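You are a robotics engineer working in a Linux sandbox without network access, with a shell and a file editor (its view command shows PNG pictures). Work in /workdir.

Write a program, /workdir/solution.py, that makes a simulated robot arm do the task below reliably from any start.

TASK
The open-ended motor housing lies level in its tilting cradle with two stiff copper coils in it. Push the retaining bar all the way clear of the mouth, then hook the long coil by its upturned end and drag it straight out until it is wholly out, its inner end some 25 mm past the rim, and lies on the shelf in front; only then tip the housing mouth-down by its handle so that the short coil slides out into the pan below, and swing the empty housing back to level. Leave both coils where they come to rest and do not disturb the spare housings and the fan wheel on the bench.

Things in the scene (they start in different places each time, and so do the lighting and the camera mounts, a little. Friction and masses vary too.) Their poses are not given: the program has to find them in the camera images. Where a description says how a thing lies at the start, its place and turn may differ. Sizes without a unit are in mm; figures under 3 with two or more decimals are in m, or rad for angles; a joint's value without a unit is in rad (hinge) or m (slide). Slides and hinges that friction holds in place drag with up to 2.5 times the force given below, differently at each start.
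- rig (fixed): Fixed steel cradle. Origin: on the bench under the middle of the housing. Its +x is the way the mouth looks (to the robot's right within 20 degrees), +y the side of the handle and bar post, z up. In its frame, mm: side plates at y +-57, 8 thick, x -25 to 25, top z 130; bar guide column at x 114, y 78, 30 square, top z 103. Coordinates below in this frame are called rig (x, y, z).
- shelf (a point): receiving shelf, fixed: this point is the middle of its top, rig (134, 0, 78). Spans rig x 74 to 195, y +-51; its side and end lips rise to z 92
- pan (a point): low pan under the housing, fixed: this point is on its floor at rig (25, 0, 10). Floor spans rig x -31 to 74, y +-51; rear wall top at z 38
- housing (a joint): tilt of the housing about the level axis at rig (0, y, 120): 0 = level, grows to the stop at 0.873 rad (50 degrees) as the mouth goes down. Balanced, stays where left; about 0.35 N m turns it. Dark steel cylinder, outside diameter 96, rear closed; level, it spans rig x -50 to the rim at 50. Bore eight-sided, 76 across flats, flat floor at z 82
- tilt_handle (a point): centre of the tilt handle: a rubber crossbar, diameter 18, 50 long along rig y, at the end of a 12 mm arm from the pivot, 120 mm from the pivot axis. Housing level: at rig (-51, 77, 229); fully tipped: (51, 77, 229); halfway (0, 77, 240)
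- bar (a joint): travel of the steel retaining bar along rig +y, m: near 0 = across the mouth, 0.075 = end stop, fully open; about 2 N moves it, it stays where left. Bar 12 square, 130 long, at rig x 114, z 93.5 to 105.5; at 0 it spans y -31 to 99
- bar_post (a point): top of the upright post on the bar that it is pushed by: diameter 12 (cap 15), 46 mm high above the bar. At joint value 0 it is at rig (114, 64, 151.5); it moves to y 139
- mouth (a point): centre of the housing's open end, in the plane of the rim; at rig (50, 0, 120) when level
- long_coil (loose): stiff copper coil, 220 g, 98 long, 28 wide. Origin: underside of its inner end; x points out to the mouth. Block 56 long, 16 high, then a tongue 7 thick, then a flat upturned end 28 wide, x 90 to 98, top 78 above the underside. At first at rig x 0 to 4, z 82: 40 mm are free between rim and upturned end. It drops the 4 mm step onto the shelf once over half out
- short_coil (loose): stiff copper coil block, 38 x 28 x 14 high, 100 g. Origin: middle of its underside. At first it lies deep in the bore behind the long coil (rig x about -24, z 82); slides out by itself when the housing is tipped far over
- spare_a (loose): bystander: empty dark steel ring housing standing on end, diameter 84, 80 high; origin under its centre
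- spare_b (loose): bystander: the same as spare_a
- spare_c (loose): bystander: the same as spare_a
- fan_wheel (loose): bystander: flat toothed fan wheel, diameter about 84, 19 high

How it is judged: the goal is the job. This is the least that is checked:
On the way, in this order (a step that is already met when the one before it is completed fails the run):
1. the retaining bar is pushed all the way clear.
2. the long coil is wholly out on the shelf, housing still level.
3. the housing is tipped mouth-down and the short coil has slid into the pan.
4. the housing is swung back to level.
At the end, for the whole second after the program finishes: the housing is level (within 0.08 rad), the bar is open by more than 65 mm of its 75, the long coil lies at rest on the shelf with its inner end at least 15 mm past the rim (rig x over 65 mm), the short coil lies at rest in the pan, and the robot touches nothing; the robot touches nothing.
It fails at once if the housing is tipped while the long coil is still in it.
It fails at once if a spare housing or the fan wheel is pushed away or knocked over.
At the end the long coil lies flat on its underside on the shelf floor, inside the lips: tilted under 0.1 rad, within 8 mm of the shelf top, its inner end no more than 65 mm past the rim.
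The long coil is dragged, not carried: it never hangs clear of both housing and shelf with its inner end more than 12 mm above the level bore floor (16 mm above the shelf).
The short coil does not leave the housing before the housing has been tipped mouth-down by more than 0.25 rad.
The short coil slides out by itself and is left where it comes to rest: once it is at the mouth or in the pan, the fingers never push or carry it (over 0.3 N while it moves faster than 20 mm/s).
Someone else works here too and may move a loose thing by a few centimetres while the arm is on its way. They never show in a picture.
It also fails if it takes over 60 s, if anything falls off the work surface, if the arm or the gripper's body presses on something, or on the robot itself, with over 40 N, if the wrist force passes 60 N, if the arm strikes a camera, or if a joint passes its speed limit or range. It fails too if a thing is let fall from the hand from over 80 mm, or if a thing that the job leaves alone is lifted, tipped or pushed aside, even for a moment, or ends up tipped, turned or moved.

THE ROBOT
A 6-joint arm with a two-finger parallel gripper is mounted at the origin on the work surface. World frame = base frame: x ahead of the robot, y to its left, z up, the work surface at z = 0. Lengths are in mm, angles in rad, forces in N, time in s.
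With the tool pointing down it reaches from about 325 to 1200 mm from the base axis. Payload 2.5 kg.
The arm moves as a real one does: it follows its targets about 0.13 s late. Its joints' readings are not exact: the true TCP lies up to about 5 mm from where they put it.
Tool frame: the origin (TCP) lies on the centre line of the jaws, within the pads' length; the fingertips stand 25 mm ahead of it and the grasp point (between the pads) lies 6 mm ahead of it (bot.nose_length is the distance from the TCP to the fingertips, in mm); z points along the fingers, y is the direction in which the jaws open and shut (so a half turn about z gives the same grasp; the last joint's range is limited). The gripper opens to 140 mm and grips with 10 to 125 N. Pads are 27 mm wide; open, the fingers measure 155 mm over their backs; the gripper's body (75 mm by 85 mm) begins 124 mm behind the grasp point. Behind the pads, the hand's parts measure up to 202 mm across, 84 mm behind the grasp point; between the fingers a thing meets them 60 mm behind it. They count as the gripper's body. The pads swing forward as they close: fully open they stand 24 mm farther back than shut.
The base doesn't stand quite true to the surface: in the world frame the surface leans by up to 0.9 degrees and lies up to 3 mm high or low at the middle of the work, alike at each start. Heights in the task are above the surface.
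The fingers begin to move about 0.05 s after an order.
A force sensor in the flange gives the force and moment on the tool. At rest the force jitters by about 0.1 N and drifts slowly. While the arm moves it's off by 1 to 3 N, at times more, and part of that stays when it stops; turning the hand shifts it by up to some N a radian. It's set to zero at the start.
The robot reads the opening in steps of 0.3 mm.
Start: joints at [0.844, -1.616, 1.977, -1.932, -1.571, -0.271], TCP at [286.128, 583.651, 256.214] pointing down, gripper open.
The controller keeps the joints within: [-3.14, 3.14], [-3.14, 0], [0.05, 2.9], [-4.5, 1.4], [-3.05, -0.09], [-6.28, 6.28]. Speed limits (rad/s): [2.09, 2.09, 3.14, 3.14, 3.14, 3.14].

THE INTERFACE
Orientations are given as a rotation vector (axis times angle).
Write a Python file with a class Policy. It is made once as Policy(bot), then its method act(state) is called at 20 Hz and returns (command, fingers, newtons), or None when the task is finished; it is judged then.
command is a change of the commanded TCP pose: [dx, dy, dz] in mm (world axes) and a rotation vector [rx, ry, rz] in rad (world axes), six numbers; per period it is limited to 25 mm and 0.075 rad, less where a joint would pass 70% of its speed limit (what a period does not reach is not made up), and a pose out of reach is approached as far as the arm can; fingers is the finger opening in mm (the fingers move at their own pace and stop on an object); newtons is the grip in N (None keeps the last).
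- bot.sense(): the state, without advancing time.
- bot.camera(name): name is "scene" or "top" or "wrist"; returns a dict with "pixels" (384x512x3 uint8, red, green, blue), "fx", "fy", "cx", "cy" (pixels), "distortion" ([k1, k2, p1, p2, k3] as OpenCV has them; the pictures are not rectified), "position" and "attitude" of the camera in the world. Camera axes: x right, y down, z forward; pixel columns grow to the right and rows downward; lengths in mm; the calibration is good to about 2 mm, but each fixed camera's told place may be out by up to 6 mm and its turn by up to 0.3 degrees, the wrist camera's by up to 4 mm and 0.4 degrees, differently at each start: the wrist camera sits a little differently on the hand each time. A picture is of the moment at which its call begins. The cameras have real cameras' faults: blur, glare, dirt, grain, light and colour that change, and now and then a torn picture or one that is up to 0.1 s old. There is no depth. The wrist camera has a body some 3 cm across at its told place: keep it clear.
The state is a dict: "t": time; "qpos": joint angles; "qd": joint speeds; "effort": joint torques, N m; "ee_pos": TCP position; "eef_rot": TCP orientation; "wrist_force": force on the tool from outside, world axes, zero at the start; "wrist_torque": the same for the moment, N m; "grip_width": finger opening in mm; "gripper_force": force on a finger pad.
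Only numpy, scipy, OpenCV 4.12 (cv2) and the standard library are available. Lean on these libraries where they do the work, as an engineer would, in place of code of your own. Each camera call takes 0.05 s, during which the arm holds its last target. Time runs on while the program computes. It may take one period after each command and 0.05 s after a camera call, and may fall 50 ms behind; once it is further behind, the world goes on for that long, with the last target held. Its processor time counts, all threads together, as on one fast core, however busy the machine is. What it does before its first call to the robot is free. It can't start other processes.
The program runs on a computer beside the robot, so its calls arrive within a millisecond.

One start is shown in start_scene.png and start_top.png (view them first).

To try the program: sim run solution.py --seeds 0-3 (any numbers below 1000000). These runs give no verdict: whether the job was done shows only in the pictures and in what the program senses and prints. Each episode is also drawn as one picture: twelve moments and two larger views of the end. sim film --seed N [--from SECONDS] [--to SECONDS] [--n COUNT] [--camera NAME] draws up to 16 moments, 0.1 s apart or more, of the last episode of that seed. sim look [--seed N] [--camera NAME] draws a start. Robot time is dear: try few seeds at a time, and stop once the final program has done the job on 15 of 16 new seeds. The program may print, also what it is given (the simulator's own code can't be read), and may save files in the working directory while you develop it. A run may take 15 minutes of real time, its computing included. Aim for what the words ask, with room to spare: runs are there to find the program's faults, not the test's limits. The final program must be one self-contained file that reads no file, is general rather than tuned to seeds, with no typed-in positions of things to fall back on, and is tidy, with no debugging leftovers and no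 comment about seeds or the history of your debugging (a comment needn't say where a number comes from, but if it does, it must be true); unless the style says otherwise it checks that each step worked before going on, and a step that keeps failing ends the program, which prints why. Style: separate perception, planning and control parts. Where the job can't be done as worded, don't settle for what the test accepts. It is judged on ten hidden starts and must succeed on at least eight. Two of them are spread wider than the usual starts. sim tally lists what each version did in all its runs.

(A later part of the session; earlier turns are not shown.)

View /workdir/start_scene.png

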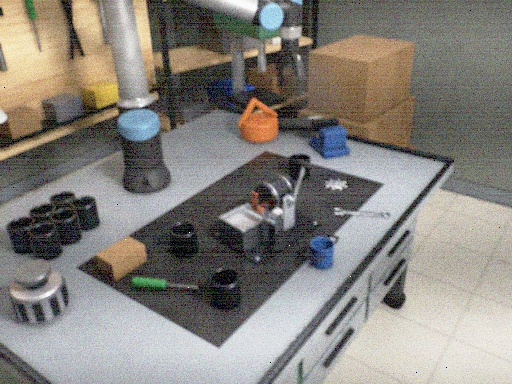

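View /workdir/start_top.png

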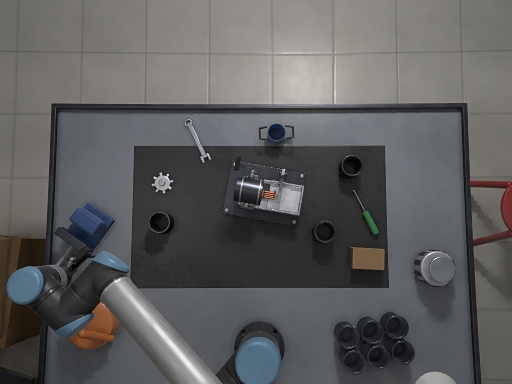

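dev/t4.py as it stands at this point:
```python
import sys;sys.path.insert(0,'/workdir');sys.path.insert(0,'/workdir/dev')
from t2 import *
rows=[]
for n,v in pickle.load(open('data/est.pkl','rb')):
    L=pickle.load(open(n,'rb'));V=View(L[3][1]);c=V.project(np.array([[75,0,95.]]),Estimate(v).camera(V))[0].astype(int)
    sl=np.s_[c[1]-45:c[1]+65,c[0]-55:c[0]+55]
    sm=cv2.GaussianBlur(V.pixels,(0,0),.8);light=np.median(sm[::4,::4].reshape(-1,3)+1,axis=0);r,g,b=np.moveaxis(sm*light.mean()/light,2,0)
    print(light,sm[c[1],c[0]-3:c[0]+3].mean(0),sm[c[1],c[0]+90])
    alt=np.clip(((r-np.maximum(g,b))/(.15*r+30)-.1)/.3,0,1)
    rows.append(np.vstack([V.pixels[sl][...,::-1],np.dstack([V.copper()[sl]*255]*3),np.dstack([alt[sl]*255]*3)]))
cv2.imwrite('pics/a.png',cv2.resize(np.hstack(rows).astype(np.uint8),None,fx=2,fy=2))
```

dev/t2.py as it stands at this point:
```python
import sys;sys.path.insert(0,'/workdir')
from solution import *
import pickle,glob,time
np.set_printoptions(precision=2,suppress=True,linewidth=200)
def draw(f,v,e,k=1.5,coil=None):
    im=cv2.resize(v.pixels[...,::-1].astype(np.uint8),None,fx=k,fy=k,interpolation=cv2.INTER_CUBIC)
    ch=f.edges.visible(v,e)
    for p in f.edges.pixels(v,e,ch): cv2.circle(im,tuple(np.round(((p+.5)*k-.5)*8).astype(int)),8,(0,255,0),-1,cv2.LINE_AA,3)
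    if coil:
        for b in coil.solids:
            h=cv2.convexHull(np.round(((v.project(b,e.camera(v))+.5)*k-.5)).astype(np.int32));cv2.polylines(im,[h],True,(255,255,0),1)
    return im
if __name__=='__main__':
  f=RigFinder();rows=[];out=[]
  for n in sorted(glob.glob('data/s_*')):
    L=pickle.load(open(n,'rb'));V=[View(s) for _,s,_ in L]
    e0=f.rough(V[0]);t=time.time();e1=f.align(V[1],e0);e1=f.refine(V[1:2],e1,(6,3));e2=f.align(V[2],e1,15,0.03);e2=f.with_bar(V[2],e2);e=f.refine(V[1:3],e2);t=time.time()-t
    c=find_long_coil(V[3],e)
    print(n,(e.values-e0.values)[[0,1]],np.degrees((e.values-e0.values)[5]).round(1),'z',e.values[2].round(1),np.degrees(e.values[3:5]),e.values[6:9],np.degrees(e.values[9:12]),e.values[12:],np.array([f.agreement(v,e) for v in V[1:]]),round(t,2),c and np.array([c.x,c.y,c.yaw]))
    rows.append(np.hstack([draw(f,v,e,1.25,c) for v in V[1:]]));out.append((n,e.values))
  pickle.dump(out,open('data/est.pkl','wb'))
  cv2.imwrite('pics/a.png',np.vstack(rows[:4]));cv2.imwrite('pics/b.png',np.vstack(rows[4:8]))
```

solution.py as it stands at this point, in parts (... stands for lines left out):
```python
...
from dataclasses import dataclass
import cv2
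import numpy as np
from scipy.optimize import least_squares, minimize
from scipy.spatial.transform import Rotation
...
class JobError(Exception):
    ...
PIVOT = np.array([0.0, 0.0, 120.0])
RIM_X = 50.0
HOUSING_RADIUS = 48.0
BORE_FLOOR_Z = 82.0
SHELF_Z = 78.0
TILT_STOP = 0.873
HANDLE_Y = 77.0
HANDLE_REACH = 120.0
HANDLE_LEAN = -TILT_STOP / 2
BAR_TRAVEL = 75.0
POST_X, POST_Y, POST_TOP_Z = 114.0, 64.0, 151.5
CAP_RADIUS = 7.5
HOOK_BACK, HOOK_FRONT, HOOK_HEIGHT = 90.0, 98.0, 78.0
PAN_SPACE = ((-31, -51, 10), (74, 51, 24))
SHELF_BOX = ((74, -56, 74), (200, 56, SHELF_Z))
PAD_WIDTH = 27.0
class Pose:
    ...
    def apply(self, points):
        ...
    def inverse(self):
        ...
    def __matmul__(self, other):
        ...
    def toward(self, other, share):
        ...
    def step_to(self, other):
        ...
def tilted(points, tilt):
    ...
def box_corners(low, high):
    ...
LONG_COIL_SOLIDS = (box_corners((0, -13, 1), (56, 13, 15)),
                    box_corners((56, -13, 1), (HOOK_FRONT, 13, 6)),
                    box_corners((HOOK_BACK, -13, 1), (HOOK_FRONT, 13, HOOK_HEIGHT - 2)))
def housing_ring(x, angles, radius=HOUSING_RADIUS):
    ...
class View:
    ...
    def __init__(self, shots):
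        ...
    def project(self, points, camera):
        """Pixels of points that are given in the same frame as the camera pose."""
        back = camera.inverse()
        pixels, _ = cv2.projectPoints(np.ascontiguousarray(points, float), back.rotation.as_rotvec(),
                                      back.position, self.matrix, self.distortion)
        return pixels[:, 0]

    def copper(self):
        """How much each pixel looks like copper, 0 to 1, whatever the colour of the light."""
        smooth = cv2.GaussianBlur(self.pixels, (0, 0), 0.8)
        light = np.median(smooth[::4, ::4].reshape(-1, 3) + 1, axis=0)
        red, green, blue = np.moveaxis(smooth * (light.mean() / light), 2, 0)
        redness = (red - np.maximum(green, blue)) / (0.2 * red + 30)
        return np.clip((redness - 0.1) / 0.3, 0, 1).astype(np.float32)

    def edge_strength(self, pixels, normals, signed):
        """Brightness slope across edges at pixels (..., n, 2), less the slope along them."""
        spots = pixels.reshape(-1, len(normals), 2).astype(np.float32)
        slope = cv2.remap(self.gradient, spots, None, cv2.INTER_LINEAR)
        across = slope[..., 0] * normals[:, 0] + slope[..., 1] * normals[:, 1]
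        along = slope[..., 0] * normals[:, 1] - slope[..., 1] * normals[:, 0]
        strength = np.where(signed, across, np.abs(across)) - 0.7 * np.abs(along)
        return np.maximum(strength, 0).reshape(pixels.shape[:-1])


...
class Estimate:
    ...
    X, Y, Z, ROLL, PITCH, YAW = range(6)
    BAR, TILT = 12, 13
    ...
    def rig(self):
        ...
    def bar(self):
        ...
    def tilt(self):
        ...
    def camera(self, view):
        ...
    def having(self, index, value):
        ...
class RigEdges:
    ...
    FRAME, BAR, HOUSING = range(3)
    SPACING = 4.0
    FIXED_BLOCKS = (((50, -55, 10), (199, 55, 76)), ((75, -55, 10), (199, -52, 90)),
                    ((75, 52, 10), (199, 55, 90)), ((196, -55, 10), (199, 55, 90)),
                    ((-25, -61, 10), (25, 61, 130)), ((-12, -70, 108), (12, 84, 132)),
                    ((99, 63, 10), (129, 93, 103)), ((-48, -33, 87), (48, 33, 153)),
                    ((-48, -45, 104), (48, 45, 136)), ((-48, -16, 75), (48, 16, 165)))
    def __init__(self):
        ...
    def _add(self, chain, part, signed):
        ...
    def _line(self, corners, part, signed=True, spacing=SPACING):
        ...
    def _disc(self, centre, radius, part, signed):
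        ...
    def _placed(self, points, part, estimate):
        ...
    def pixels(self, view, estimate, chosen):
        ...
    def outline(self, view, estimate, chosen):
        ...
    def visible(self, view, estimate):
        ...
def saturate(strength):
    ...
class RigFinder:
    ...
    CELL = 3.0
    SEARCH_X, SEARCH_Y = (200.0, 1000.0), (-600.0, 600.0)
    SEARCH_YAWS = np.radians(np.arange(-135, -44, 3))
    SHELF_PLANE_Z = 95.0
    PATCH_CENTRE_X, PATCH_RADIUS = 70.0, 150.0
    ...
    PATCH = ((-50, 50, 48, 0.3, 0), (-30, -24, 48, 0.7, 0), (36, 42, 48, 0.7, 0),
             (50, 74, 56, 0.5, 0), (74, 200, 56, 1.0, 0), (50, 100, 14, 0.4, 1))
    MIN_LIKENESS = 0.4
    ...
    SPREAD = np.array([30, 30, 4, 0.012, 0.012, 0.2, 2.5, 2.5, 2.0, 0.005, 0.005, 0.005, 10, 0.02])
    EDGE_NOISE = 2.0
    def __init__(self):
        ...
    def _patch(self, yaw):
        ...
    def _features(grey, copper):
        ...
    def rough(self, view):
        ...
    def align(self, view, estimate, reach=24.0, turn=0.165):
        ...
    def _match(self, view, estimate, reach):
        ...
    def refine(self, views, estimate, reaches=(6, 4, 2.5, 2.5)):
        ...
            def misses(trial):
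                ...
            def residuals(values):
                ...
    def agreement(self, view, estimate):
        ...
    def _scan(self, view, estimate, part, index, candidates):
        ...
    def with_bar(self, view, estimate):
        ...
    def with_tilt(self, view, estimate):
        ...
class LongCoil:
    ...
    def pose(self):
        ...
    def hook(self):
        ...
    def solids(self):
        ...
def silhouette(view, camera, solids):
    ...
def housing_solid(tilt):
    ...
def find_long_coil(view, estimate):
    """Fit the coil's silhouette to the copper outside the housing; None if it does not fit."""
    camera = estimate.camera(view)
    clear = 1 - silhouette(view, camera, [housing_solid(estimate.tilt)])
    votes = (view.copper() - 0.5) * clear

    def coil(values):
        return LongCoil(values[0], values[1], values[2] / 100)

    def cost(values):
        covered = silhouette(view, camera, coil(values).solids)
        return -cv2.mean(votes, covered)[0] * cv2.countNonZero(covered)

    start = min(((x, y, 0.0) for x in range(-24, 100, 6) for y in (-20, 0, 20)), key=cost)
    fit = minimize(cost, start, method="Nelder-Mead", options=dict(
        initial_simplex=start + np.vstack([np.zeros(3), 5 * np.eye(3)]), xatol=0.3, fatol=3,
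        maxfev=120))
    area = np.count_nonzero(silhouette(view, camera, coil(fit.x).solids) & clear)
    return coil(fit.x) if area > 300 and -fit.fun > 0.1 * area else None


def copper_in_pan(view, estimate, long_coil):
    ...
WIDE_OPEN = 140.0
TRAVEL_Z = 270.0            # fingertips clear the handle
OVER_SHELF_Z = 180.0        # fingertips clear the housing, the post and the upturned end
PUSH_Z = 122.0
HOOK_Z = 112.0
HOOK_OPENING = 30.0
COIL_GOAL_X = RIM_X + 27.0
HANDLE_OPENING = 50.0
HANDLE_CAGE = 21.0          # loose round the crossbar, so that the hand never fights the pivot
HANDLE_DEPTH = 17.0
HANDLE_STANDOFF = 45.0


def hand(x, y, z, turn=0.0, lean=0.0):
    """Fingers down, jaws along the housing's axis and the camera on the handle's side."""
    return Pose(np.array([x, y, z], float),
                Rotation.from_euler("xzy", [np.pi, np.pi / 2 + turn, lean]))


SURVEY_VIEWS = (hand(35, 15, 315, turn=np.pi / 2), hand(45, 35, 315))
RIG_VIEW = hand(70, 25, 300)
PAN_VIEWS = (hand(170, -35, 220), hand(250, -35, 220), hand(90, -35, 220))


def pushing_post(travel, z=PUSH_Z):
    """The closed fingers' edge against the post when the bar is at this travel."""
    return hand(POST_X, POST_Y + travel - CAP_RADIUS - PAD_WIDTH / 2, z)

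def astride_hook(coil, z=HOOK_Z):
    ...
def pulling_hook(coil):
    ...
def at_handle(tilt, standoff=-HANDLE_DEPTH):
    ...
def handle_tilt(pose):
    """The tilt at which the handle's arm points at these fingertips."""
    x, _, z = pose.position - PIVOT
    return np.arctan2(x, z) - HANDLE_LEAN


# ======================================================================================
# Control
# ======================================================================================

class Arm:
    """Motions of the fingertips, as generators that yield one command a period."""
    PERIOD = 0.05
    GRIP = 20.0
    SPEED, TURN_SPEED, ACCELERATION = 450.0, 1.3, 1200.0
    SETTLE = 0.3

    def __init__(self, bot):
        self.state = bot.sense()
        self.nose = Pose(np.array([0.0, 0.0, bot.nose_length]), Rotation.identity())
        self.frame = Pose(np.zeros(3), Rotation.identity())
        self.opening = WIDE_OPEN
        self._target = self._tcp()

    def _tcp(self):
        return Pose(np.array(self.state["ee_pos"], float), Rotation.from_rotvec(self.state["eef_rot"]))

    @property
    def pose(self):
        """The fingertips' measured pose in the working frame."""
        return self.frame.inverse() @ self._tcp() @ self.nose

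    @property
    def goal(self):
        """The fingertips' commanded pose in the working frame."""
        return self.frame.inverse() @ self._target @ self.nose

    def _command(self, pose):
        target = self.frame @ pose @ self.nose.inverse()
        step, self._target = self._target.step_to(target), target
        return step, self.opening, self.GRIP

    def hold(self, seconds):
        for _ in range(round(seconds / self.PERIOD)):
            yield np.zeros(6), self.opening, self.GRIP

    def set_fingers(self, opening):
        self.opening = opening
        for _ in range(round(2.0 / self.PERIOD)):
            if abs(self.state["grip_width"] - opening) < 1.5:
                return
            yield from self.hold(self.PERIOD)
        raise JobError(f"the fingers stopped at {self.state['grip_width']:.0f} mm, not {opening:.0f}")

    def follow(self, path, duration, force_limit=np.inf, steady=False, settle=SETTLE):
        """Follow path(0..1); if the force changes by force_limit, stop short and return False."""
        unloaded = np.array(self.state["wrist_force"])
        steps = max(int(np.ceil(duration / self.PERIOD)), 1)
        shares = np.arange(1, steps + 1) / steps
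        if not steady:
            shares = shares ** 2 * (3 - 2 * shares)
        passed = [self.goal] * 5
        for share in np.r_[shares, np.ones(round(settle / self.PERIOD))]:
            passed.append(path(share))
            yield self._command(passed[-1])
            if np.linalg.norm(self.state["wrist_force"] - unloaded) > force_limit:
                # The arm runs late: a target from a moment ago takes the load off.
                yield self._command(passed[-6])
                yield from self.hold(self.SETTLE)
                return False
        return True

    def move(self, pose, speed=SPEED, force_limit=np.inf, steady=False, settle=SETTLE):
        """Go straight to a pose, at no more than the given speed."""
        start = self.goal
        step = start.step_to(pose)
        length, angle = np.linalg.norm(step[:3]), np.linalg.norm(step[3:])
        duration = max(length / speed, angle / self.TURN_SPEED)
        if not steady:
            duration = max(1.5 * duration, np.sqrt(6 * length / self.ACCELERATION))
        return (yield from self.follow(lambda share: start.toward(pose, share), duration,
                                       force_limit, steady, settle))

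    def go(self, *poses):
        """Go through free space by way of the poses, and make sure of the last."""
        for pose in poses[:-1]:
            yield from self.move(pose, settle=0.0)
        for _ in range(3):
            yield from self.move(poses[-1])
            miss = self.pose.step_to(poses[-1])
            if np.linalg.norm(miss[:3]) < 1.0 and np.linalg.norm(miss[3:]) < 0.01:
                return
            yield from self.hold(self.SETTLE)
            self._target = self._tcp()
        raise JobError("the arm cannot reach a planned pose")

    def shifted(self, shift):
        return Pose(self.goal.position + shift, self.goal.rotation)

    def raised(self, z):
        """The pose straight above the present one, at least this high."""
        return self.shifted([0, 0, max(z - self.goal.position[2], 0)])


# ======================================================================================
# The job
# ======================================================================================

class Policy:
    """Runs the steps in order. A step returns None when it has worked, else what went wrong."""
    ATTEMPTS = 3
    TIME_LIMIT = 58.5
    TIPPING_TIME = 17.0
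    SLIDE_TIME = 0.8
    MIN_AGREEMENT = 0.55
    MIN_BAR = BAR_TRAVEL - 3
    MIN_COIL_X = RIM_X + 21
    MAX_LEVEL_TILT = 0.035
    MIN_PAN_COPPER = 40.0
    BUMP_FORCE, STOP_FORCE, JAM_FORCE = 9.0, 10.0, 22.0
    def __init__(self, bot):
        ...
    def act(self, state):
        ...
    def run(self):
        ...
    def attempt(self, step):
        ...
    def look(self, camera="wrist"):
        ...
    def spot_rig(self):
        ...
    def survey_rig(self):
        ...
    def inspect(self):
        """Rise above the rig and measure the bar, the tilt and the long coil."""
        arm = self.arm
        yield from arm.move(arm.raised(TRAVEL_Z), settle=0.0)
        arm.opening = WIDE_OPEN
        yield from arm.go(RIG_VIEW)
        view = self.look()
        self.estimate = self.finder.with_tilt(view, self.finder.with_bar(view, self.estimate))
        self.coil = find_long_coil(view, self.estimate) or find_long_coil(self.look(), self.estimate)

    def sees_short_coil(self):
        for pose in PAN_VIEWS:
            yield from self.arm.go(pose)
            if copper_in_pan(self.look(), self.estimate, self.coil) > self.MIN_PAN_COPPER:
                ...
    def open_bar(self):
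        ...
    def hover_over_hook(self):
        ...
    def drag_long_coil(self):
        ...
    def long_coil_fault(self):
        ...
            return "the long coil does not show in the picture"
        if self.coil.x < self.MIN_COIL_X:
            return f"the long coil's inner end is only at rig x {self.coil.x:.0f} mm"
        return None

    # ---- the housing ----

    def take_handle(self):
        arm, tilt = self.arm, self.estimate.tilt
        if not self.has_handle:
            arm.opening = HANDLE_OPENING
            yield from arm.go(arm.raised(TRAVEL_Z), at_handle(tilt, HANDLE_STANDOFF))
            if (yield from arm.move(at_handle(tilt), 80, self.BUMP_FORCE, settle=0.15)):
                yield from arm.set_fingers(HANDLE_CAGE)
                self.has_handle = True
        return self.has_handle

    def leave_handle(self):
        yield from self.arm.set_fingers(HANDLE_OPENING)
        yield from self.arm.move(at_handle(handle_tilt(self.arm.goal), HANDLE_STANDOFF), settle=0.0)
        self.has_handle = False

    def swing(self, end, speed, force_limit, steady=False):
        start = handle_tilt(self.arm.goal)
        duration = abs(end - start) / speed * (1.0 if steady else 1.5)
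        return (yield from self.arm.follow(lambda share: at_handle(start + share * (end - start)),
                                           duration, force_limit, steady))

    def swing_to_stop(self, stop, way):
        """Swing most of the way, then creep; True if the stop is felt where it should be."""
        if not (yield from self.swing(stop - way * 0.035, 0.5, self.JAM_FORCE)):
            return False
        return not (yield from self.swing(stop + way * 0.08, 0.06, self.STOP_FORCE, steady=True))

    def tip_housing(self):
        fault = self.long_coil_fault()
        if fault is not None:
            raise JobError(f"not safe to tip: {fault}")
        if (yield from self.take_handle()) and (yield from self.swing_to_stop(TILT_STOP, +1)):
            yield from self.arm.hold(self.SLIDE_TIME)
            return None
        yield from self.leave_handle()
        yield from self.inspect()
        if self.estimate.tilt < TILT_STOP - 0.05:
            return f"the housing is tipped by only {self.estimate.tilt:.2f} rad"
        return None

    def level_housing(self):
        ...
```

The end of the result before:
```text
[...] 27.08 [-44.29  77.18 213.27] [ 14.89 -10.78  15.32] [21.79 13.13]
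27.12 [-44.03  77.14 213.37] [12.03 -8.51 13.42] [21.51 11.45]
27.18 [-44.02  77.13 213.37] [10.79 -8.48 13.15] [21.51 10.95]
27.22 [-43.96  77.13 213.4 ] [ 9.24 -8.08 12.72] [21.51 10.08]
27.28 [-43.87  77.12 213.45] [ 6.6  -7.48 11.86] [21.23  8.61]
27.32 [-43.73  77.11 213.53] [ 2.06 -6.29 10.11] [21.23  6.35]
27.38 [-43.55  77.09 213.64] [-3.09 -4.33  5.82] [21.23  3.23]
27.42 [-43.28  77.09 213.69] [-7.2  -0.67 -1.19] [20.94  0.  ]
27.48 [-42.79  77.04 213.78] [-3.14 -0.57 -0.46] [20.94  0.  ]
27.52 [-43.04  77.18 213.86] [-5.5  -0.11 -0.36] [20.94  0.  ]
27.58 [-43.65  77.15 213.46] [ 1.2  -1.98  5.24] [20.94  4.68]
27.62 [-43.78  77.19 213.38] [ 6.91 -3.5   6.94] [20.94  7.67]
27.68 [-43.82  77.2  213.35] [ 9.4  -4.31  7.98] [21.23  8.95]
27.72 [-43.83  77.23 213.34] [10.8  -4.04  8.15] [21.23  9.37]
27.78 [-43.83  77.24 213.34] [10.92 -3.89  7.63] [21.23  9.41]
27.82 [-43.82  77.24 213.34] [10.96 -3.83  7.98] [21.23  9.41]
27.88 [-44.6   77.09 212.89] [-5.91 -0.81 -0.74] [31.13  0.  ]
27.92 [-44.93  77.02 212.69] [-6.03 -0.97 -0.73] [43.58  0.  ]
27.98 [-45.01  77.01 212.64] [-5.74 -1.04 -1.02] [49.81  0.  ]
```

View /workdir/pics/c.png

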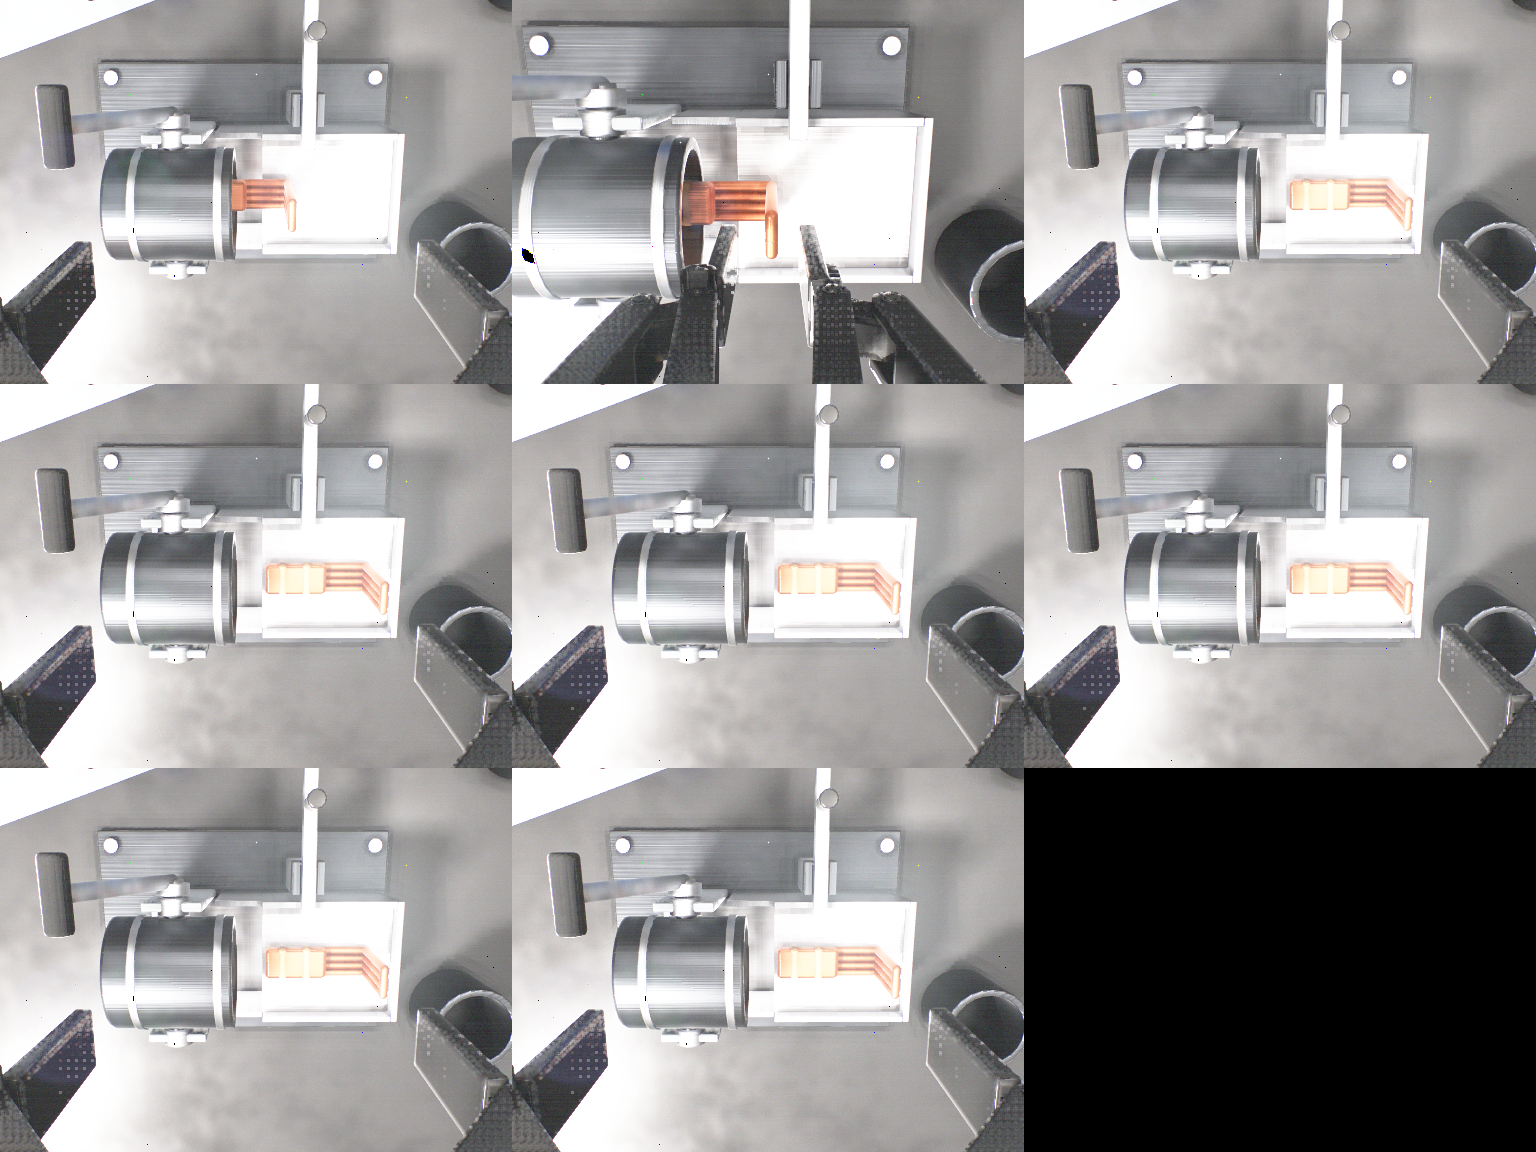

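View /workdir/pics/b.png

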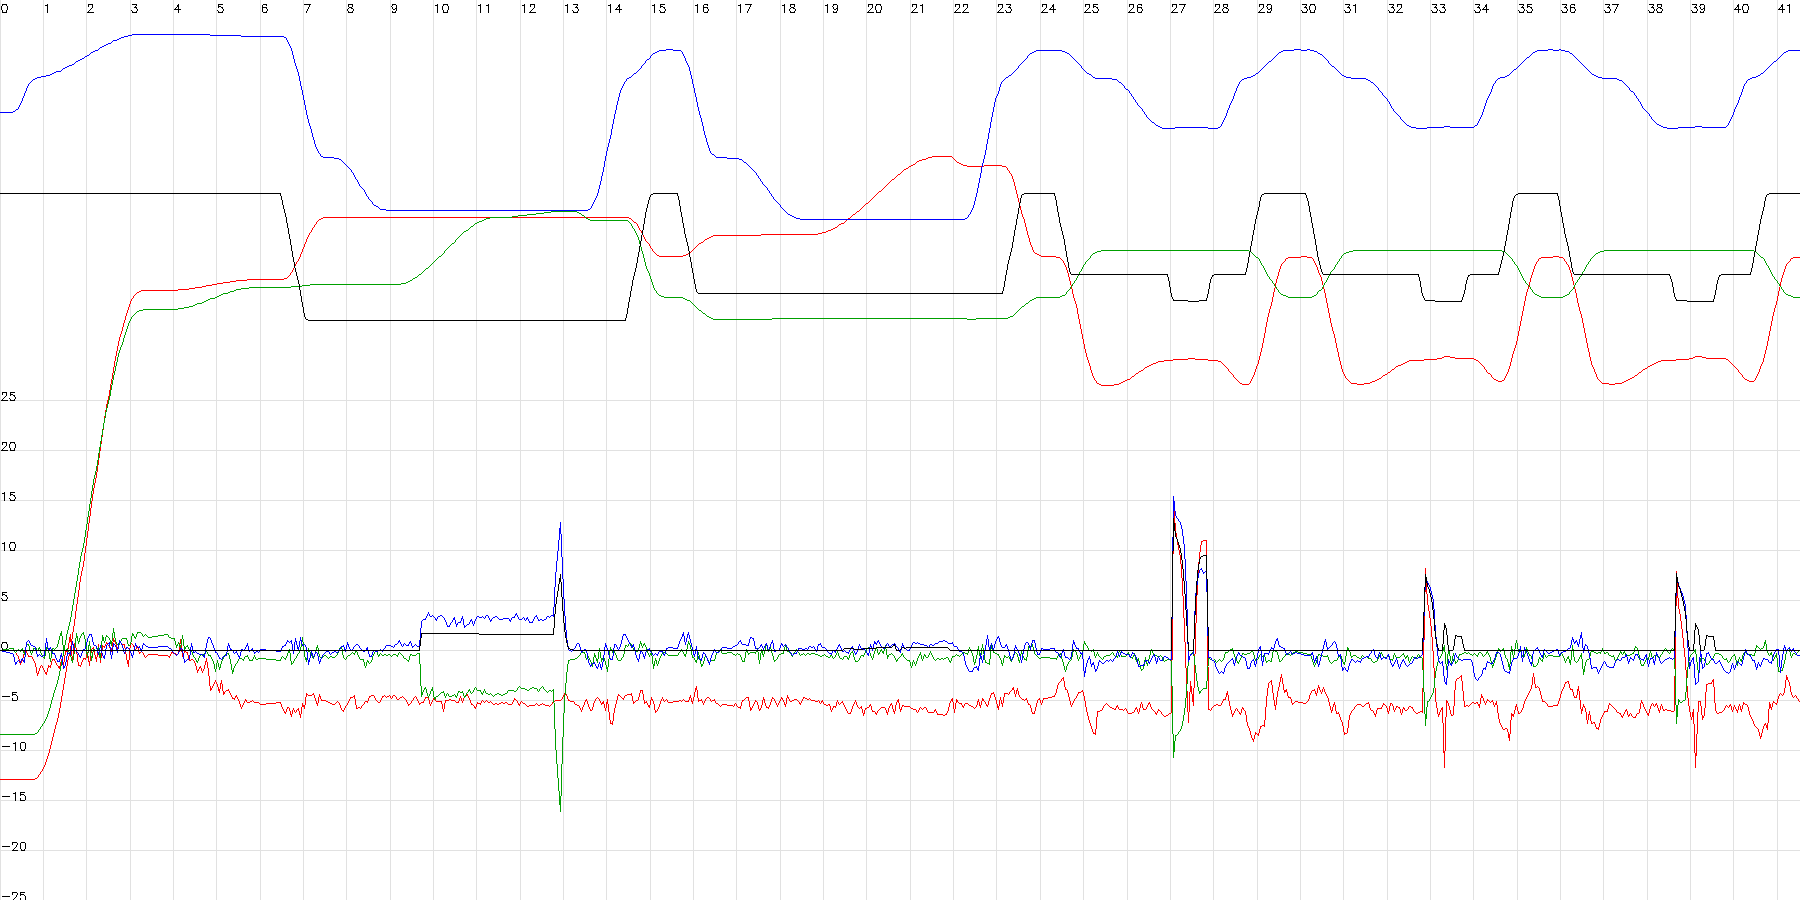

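```bash
cd /workdir; python3 - <<'E'
s=open('solution.py').read()
a=s.index('    def copper(self)');b=s.index('    def edge_strength')
s=s[:a]+'''    def copper(self):
        """How much each pixel looks like copper, 0 to 1: brown in shade, pale yellow in glare."""
        smooth = cv2.GaussianBlur(self.pixels, (0, 0), 0.8)
        light = np.median(smooth[::4, ::4].reshape(-1, 3) + 1, axis=0)
        unclipped = np.clip((255 - smooth[..., 2:]) / 50, 0, 1)
        red, green, blue = np.moveaxis(smooth * (1 + (light.mean() / light - 1) * unclipped), 2, 0)
        warmth = red - blue - 2 * np.maximum(green - red, 0) - 2 * np.maximum(blue - green, 0)
        return np.clip(warmth / (0.06 * red + 14) - 0.5, 0, 1).astype(np.float32)

'''+s[b:]
s=s.replace('''HANDLE_OPENING = 50.0
HANDLE_CAGE = 21.0          # loose round the crossbar, so that the hand never fights the pivot
''','''HANDLE_OPENING = 40.0       # loose round the crossbar, so that the hand never fights the pivot
HANDLE_SLACK = (HANDLE_OPENING - HANDLE_DIAMETER) / 2 / HANDLE_REACH
''').replace("HANDLE_REACH = 120.0\n","HANDLE_REACH = 120.0\nHANDLE_DIAMETER = 18.0\n").replace("HANDLE_DEPTH = 17.0","HANDLE_DEPTH = 14.0")
a=s.index('    def take_handle');b=s.index('    def tip_housing')
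s=s[:a]+'''    def take_handle(self):
        """Bring the open fingers down on both sides of the crossbar, unless they are there."""
        arm, tilt = self.arm, np.clip(self.estimate.tilt, 0, TILT_STOP)
        if not self.has_handle:
            arm.opening = HANDLE_OPENING
            yield from arm.go(arm.raised(TRAVEL_Z), at_handle(tilt, HANDLE_STANDOFF))
            yield from arm.set_fingers(HANDLE_OPENING)
            self.has_handle = yield from arm.move(at_handle(tilt), 80, self.BUMP_FORCE)
        return self.has_handle

    def leave_handle(self):
        yield from self.arm.move(at_handle(handle_tilt(self.arm.goal), HANDLE_STANDOFF), settle=0.0)
        self.has_handle = False

    def swing(self, end, speed, force_limit=np.inf, steady=False):
        start = handle_tilt(self.arm.goal)
        duration = abs(end - start) / speed * (1.0 if steady else 1.5)
        return (yield from self.arm.follow(lambda share: at_handle(start + share * (end - start)),
                                           duration, force_limit, steady))

    def swing_to_stop(self, stop, way):
        """Push the handle most of the way, creep on, then ease off; True if the stop was felt."""
        touch = stop + way * HANDLE_SLACK
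        felt = False
        if (yield from self.swing(touch - way * 0.05, 0.5, self.JAM_FORCE)):
            felt = not (yield from self.swing(touch + way * 0.06, 0.06, self.STOP_FORCE, steady=True))
        yield from self.swing(handle_tilt(self.arm.goal) - way * HANDLE_SLACK, 0.4)
        return felt

'''+s[b:]
s=s.replace("SLIDE_TIME = 0.8","SLIDE_TIME = 0.3").replace("MAX_LEVEL_TILT = 0.035","MAX_LEVEL_TILT = 0.045")
s=s.replace('''        self.coil = find_long_coil(view, self.estimate) or find_long_coil(self.look(), self.estimate)
''','''        self.coil = find_long_coil(view, self.estimate)
        for pose in SPARE_COIL_VIEWS:
            if self.coil is None:
                yield from arm.go(pose)
                self.coil = find_long_coil(self.look(), self.estimate)
''').replace("PAN_VIEWS = ","SPARE_COIL_VIEWS = (hand(150, 40, 270), hand(100, -50, 270))\nPAN_VIEWS = ")
open('solution.py','w').write(s)
E
cat > dev/t5.py <<'E'
import sys;sys.path.insert(0,'/workdir');sys.path.insert(0,'/workdir/dev')
from t2 import *
f=RigFinder();T=[]
for n in (sys.argv[1:] or sorted(glob.glob('data/r_*'))):
    log,views,v=pickle.load(open(n,'rb'));e=Estimate(v);print(n);k=0
    for nm,s,st,ev in views[3:]:
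        V=View(s)
        if k>=6: break
        k+=1
        e1=f.with_tilt(V,e.having(13,0));c=find_long_coil(V,e1)
        print(round(st['t'],1),e.camera(V).position.round(),round(e1.tilt,2),c and np.array([c.x,c.y,c.yaw]),c and round(copper_in_pan(V,e1,c)))
        p=V.project(np.array([[100,0,95.]]),e.camera(V))[0].astype(int);p=np.clip(p,[140,60],[372,324]);sl=np.s_[p[1]-60:p[1]+60,p[0]-140:p[0]+140]
        T.append(np.vstack([V.pixels[sl][...,::-1],np.dstack([V.copper()[sl]*255]*3)]))
    T+=[0*T[0]]*(6-k)
cv2.imwrite('pics/a.png',np.vstack([np.hstack(T[i:i+6]) for i in range(0,len(T),6)]).astype(np.uint8))
E
python3 dev/t5.py; python3 dev/t2.py >dev/o.txt; cat dev/o.txt; python3 dev/t5.py >/dev/null
```

View /workdir/pics/a.png

```text
data/r_471_147.pkl
14.9 [ 74. 108. 525.] 0.0 None None
16.2 [ 99.  83. 405.] 0.01 [ 1.95 -0.04  0.01] 0
23.7 [ 74. 108. 525.] 0.0 [76.   -1.56  0.02] 0
37.7 [ 74. 108. 525.] 0.0 [76.83 -0.71  0.01] 0
39.0 [174.  48. 445.] 0.0 [77.18  1.61 -0.  ] 370
data/r_540_184.pkl
14.8 [106.  57. 424.] 0.0 [-0.2   1.08 -0.  ] 0
20.6 [187.  83. 336.] 0.87 [73.81  5.52 -0.06] 0
22.5 [156.  57. 424.] -0.01 [74.27  0.09  0.01] 0
32.9 [ 66. 102. 524.] 0.86 [74.95 -1.51  0.01] 0
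33.9 [106.  52. 514.] 0.86 [73.78 -0.02  0.  ] 0
35.0 [106. -28. 494.] 0.86 [73.86  0.26  0.  ] 0
data/r_580_-37.pkl
15.4 [ 73. 105. 525.] -0.02 [ 0.15 -1.02  0.02] 0
16.7 [ 97.  81. 405.] -0.01 [0.97 0.18 0.01] 0
24.1 [ 73. 105. 525.] -0.02 [75.54 -0.6   0.01] 0
29.9 [ 73. 105. 525.] -0.01 [76.52 -0.59  0.01] 0
35.7 [ 73. 105. 525.] -0.01 [76.54 -0.57  0.01] 0
41.5 [ 73. 105. 525.] -0.01 [76.54 -0.57  0.01] 0
data/r_594_-57.pkl
15.3 [ 73. 107. 524.] 0.01 [ 1.93 -2.72  0.04] 0
16.5 [ 99.  84. 404.] 0.02 [3.27 0.07 0.02] 0
23.9 [ 73. 107. 524.] 0.01 [76.02 -0.45  0.01] 0
23.9 [ 73. 107. 524.] 0.01 [75.9  -0.2   0.01] 0
24.7 [ 73. 107. 524.] 0.01 [75.93 -0.17  0.01] 0
24.7 [ 73. 107. 524.] 0.01 [75.81 -0.05  0.01] 0
data/s_473_149.pkl [-1.04 -2.82] -4.9 z -2.1 [0.52 0.57] [-0.5  -2.6  -0.96] [ 0.07 -0.17 -0.03] [4.65 0.01] [0.86 0.86 0.87] 0.36 [-0.28 -0.05  0.01]
data/s_526_3.pkl [0.92 2.35] -2.2 z -0.4 [0.64 0.25] [-0.29 -1.2  -0.28] [0.08 0.05 0.02] [3.24 0.01] [0.88 0.87 0.77] 0.4 [-0.36  0.55  0.01]
data/s_532_194.pkl [  7.93 -10.17] -3.3 z 0.0 [0.55 0.11] [ 1.22 -2.01 -0.32] [0.07 0.16 0.01] [3.02 0.  ] [0.9 0.9 0.8] 0.33 [ 0.14 -0.21  0.01]
data/s_540_124.pkl [-2.52  3.29] 0.6 z 1.9 [0.43 0.41] [-2.41 -0.5   0.41] [0.1  0.17 0.1 ] [-0.31 -0.  ] [0.83 0.88 0.74] 0.41 [ 2.37 -0.96  0.03]
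data/s_556_-17.pkl [4.22 8.98] -3.1 z 0.7 [0.74 0.26] [-1.18 -0.56  0.1 ] [0.04 0.19 0.08] [5.2 0. ] [0.87 0.86 0.73] 0.45 [-0.76 -1.76  0.04]
data/s_572_-37.pkl [7.37 0.37] -2.0 z -2.2 [0.45 0.67] [-1.6   0.1  -0.54] [0.03 0.17 0.08] [ 4.6  -0.01] [0.9  0.88 0.77] 0.39 [0.68 0.62 0.  ]
data/s_591_70.pkl [5.59 0.59] -3.2 z -0.8 [0.47 0.38] [-1.58  1.61  0.05] [-0.1   0.01  0.04] [4.78 0.  ] [0.87 0.88 0.79] 0.42 [-0.6  -0.1   0.01]
data/s_597_-56.pkl [-2.32 -0.69] -1.7 z 1.4 [0.48 0.56] [-1.7  -1.61  0.11] [0.16 0.22 0.09] [9.66 0.01] [0.84 0.85 0.8 ] 0.44 [ 2.4  -0.38  0.02]
```

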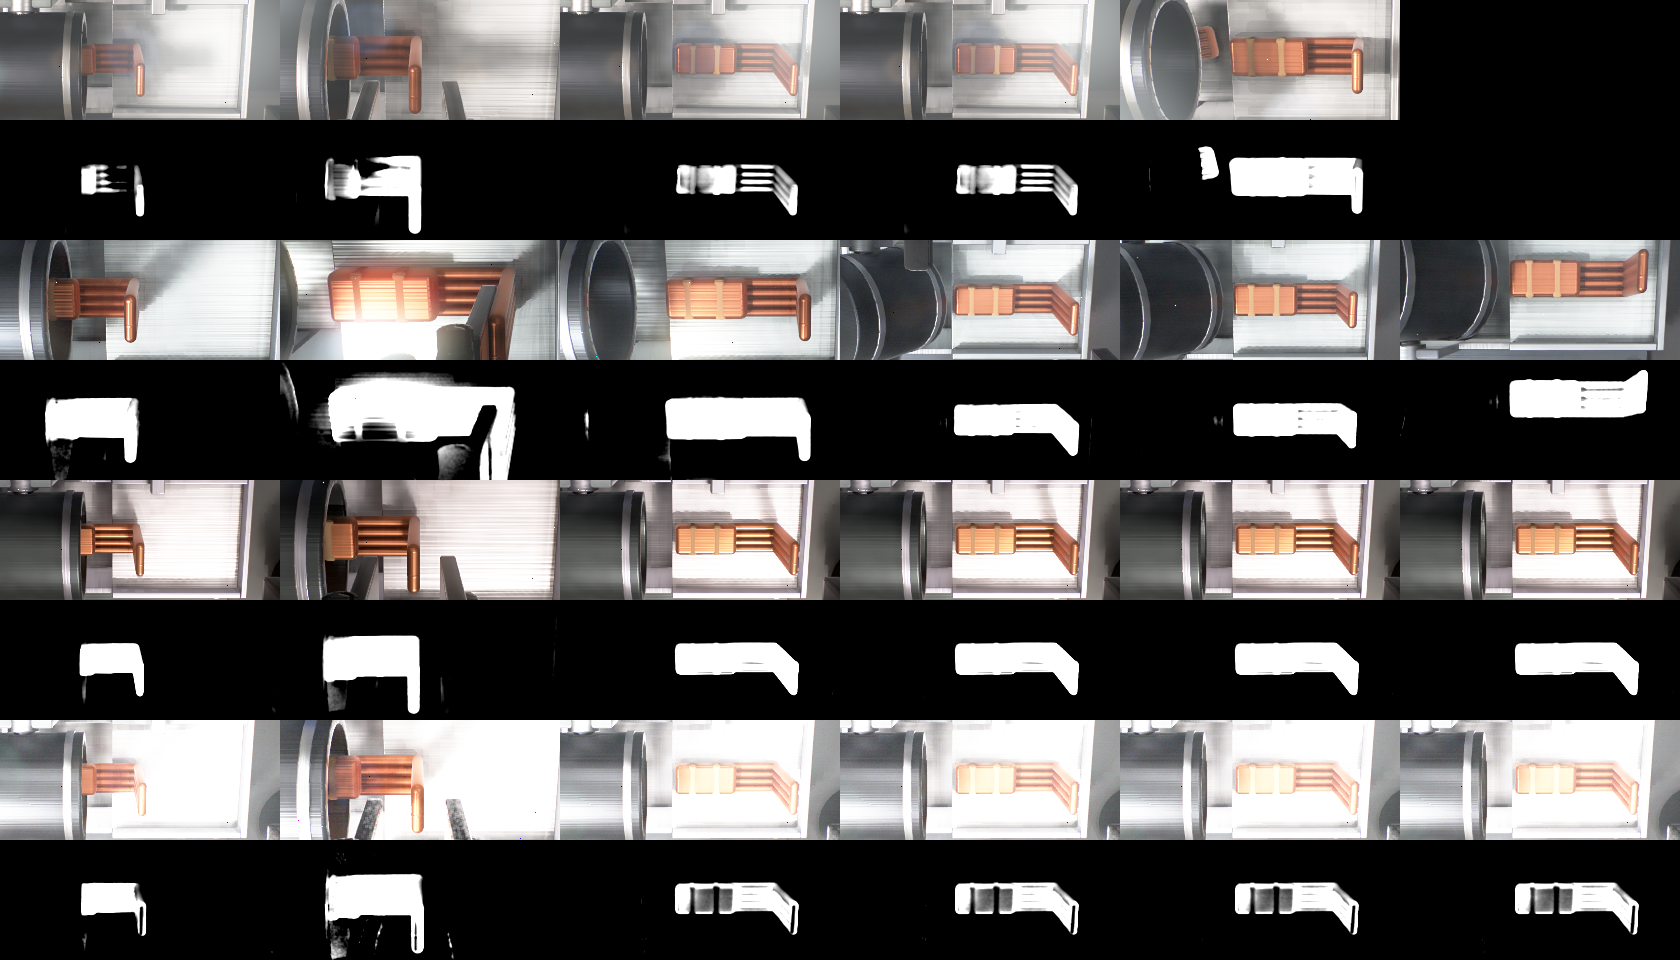

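```bash
cd /workdir; python3 - <<'E'
s=open('solution.py').read()
s=s.replace("warmth = red - blue - 2 * np.maximum(green - red, 0) - 2 * np.maximum(blue - green, 0)","warmth = red - np.minimum(blue, (green + blue) / 2) - np.maximum(green - red, 0)")
s=s.replace("(0.06 * red + 14) - 0.5","(0.04 * red + 15) - 0.5").replace("view.copper() - 0.5) * clear","view.copper() - 0.4) * clear")
open('solution.py','w').write(s)
E
python3 dev/t5.py
```

View /workdir/pics/a.png

```bash
cd /workdir; cat solution.py dev/tail.py > dev/dbg.py; sim run dev/dbg.py --seeds 0,4,6,7
```

```text
data/r_471_147.pkl
14.9 [ 74. 108. 525.] 0.0 None None
16.2 [ 99.  83. 405.] 0.01 [ 2.2  -0.12  0.02] 0
23.7 [ 74. 108. 525.] 0.0 [75.91 -0.94  0.01] 0
37.7 [ 74. 108. 525.] 0.0 [76.88 -0.86  0.01] 0
39.0 [174.  48. 445.] 0.0 [76.57  1.68 -0.  ] 370
data/r_540_184.pkl
14.8 [106.  57. 424.] 0.0 [0.16 0.63 0.  ] 0
20.6 [187.  83. 336.] 0.87 [73.72  5.35 -0.05] 0
22.5 [156.  57. 424.] -0.01 [74.18  0.18  0.01] 0
32.9 [ 66. 102. 524.] 0.86 [74.95 -1.54  0.01] 0
33.9 [106.  52. 514.] 0.86 [73.81  0.09 -0.  ] 0
35.0 [106. -28. 494.] 0.86 [74.71  0.34  0.  ] 0
data/r_580_-37.pkl
15.4 [ 73. 105. 525.] -0.02 [ 0.41 -0.76  0.01] 0
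16.7 [ 97.  81. 405.] -0.01 [0.99 0.73 0.  ] 0
24.1 [ 73. 105. 525.] -0.02 [76.66 -0.53  0.01] 0
29.9 [ 73. 105. 525.] -0.01 [75.79 -0.54  0.01] 0
35.7 [ 73. 105. 525.] -0.01 [75.65 -0.83  0.01] 0
41.5 [ 73. 105. 525.] -0.01 [75.65 -0.83  0.01] 0
data/r_594_-57.pkl
15.3 [ 73. 107. 524.] 0.01 [ 2.08 -0.33  0.01] 0
16.5 [ 99.  84. 404.] 0.02 [3.05 0.41 0.01] 0
23.9 [ 73. 107. 524.] 0.01 [75.85  0.07  0.  ] 0
23.9 [ 73. 107. 524.] 0.01 [75.86 -0.06  0.01] 0
24.7 [ 73. 107. 524.] 0.01 [76.84  0.12  0.  ] 0
24.7 [ 73. 107. 524.] 0.01 [75.82 -0.4   0.01] 0
```

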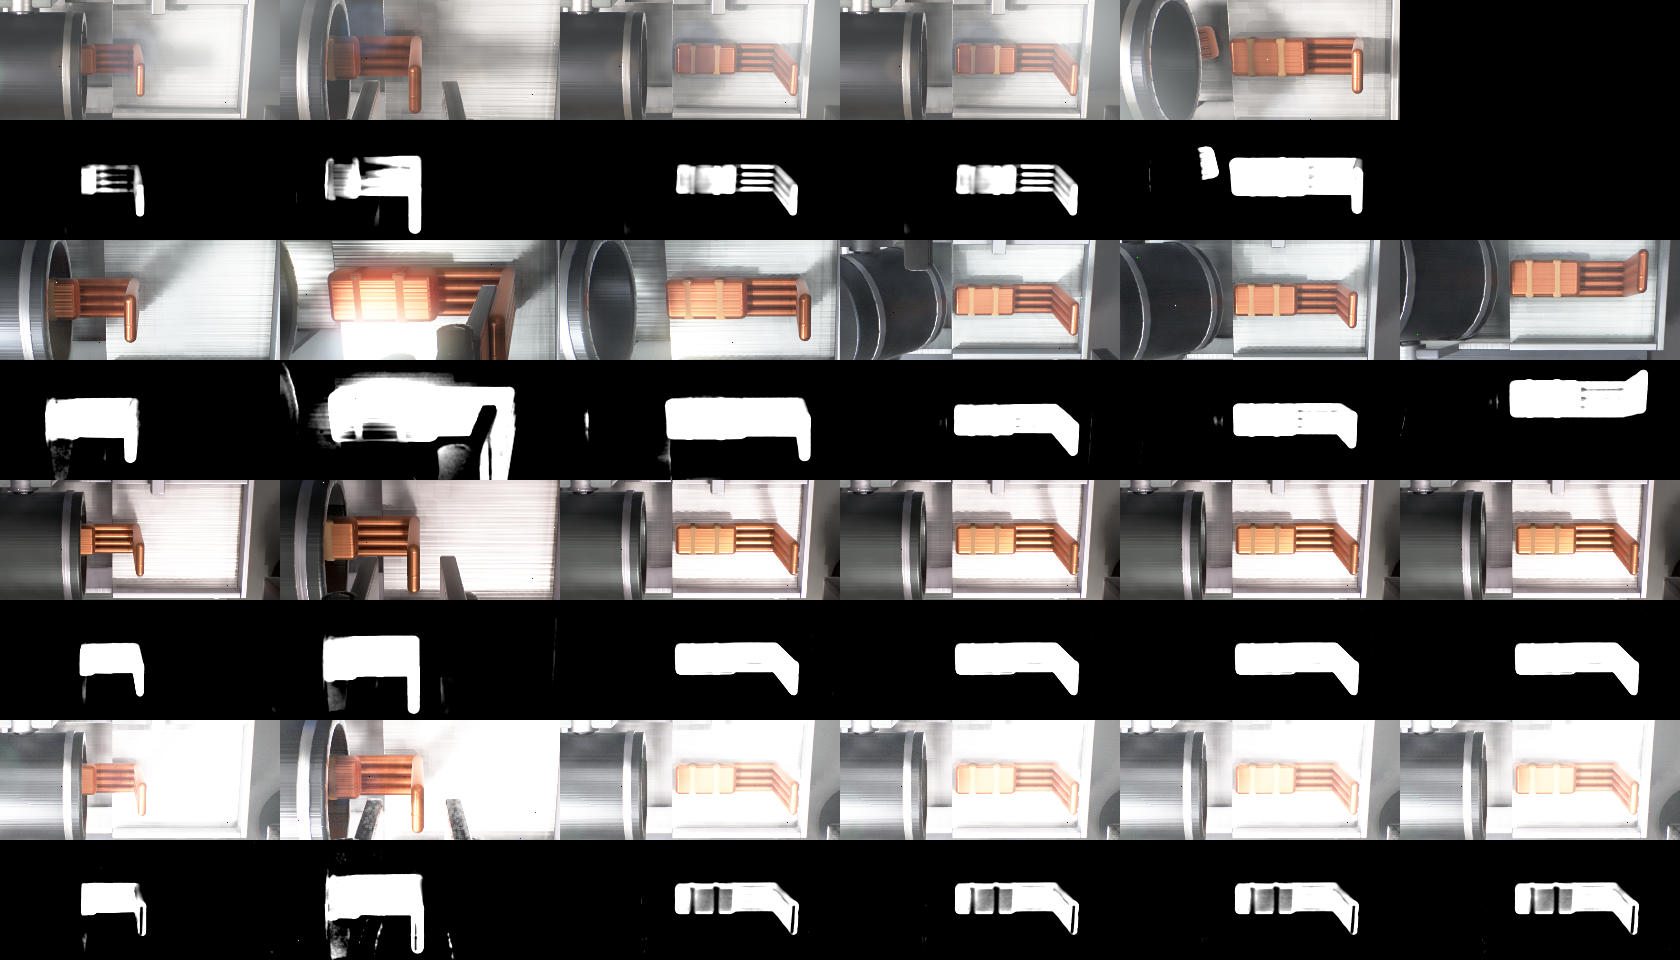

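```text
seed 0: ran (42.2 s, 0.7 s of it while the program computed)
  peaks (forces smoothed over 0.04 s; joint_speed as a share of its limit): {'wrist_N': 21.35, 'joint_speed': 0.43}
  printed:
      agree 0.84
      agree 0.83
      inspect 15.3 [74.75  0.01] [ 2.081 -0.33   0.013]
      inspect 24.0 [74.75  0.01] [75.881  0.121  0.003]
      stop True 0.009 32.2
      stop True 0.003 37.6
      inspect 39.5 [74.75  0.01] [75.968  0.063  0.004]
      pan 558
    Done: bar open 75 mm, long coil 26 mm past the rim, short coil in the pan, tilt 0.01 rad
    /workdir/data/r_594_-57.pkl
seed 4: ran (41.68 s, 0.72 s of it while the program computed)
  peaks (forces smoothed over 0.04 s; joint_speed as a share of its limit): {'wrist_N': 17.78, 'joint_speed': 0.43}
  printed:
      agree 0.88
      agree 0.83
      inspect 15.4 [74.75 -0.02] [ 0.413 -0.758  0.008]
      inspect 24.2 [74.75 -0.02] [76.667 -0.705  0.01 ]
      stop True -0.018 31.9
      stop True 0.015 37.1
      inspect 38.9 [74.75 -0.01] [76.671 -0.714  0.009]
      pan 375
    Done: bar open 75 mm, long coil 27 mm past the rim, short coil in the pan, tilt -0.01 rad
    /workdir/data/r_580_-37.pkl
seed 6: ran (41.98 s, 0.68 s of it while the program computed)
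  peaks (forces smoothed over 0.04 s; joint_speed as a share of its limit): {'wrist_N': 20.33, 'joint_speed': 0.41}
  printed:
      agree 0.83
      agree 0.85
      inspect 15.0 [74.  0.] [ 2.69  -0.881  0.013]
      inspect 23.7 [74.  0.] [76.6   -0.079 -0.004]
      stop True 0.003 31.8
      stop True -0.006 37.4
      inspect 39.2 [74.  0.] [76.631 -0.052 -0.005]
      pan 607
    Done: bar open 74 mm, long coil 27 mm past the rim, short coil in the pan, tilt 0.00 rad
    /workdir/data/r_544_127.pkl
seed 7: ran (42.07 s, 0.67 s of it while the program computed)
  peaks (forces smoothed over 0.04 s; joint_speed as a share of its limit): {'wrist_N': 21.78, 'joint_speed': 0.45}
  printed:
      agree 0.89
      agree 0.81
      inspect 15.3 [75.5   0.01] [ 0.265  0.598 -0.003]
      inspect 24.0 [75.5   0.01] [76.036 -0.537  0.01 ]
      stop True 0.006 32.2
      stop True 0.012 37.5
      inspect 39.3 [75.5   0.01] [75.905 -0.634  0.005]
      pan 487
    Done: bar open 76 mm, long coil 26 mm past the rim, short coil in the pan, tilt 0.01 rad
    /workdir/data/r_527_6.pkl
seed 0 drawn, picture: /workdir/pics/film_20_0.png
seed 4 drawn, picture: /workdir/pics/film_20_4.png
seed 6 drawn, picture: /workdir/pics/film_20_6.png
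seed 7 drawn, picture: /workdir/pics/film_20_7.png
4 run
```

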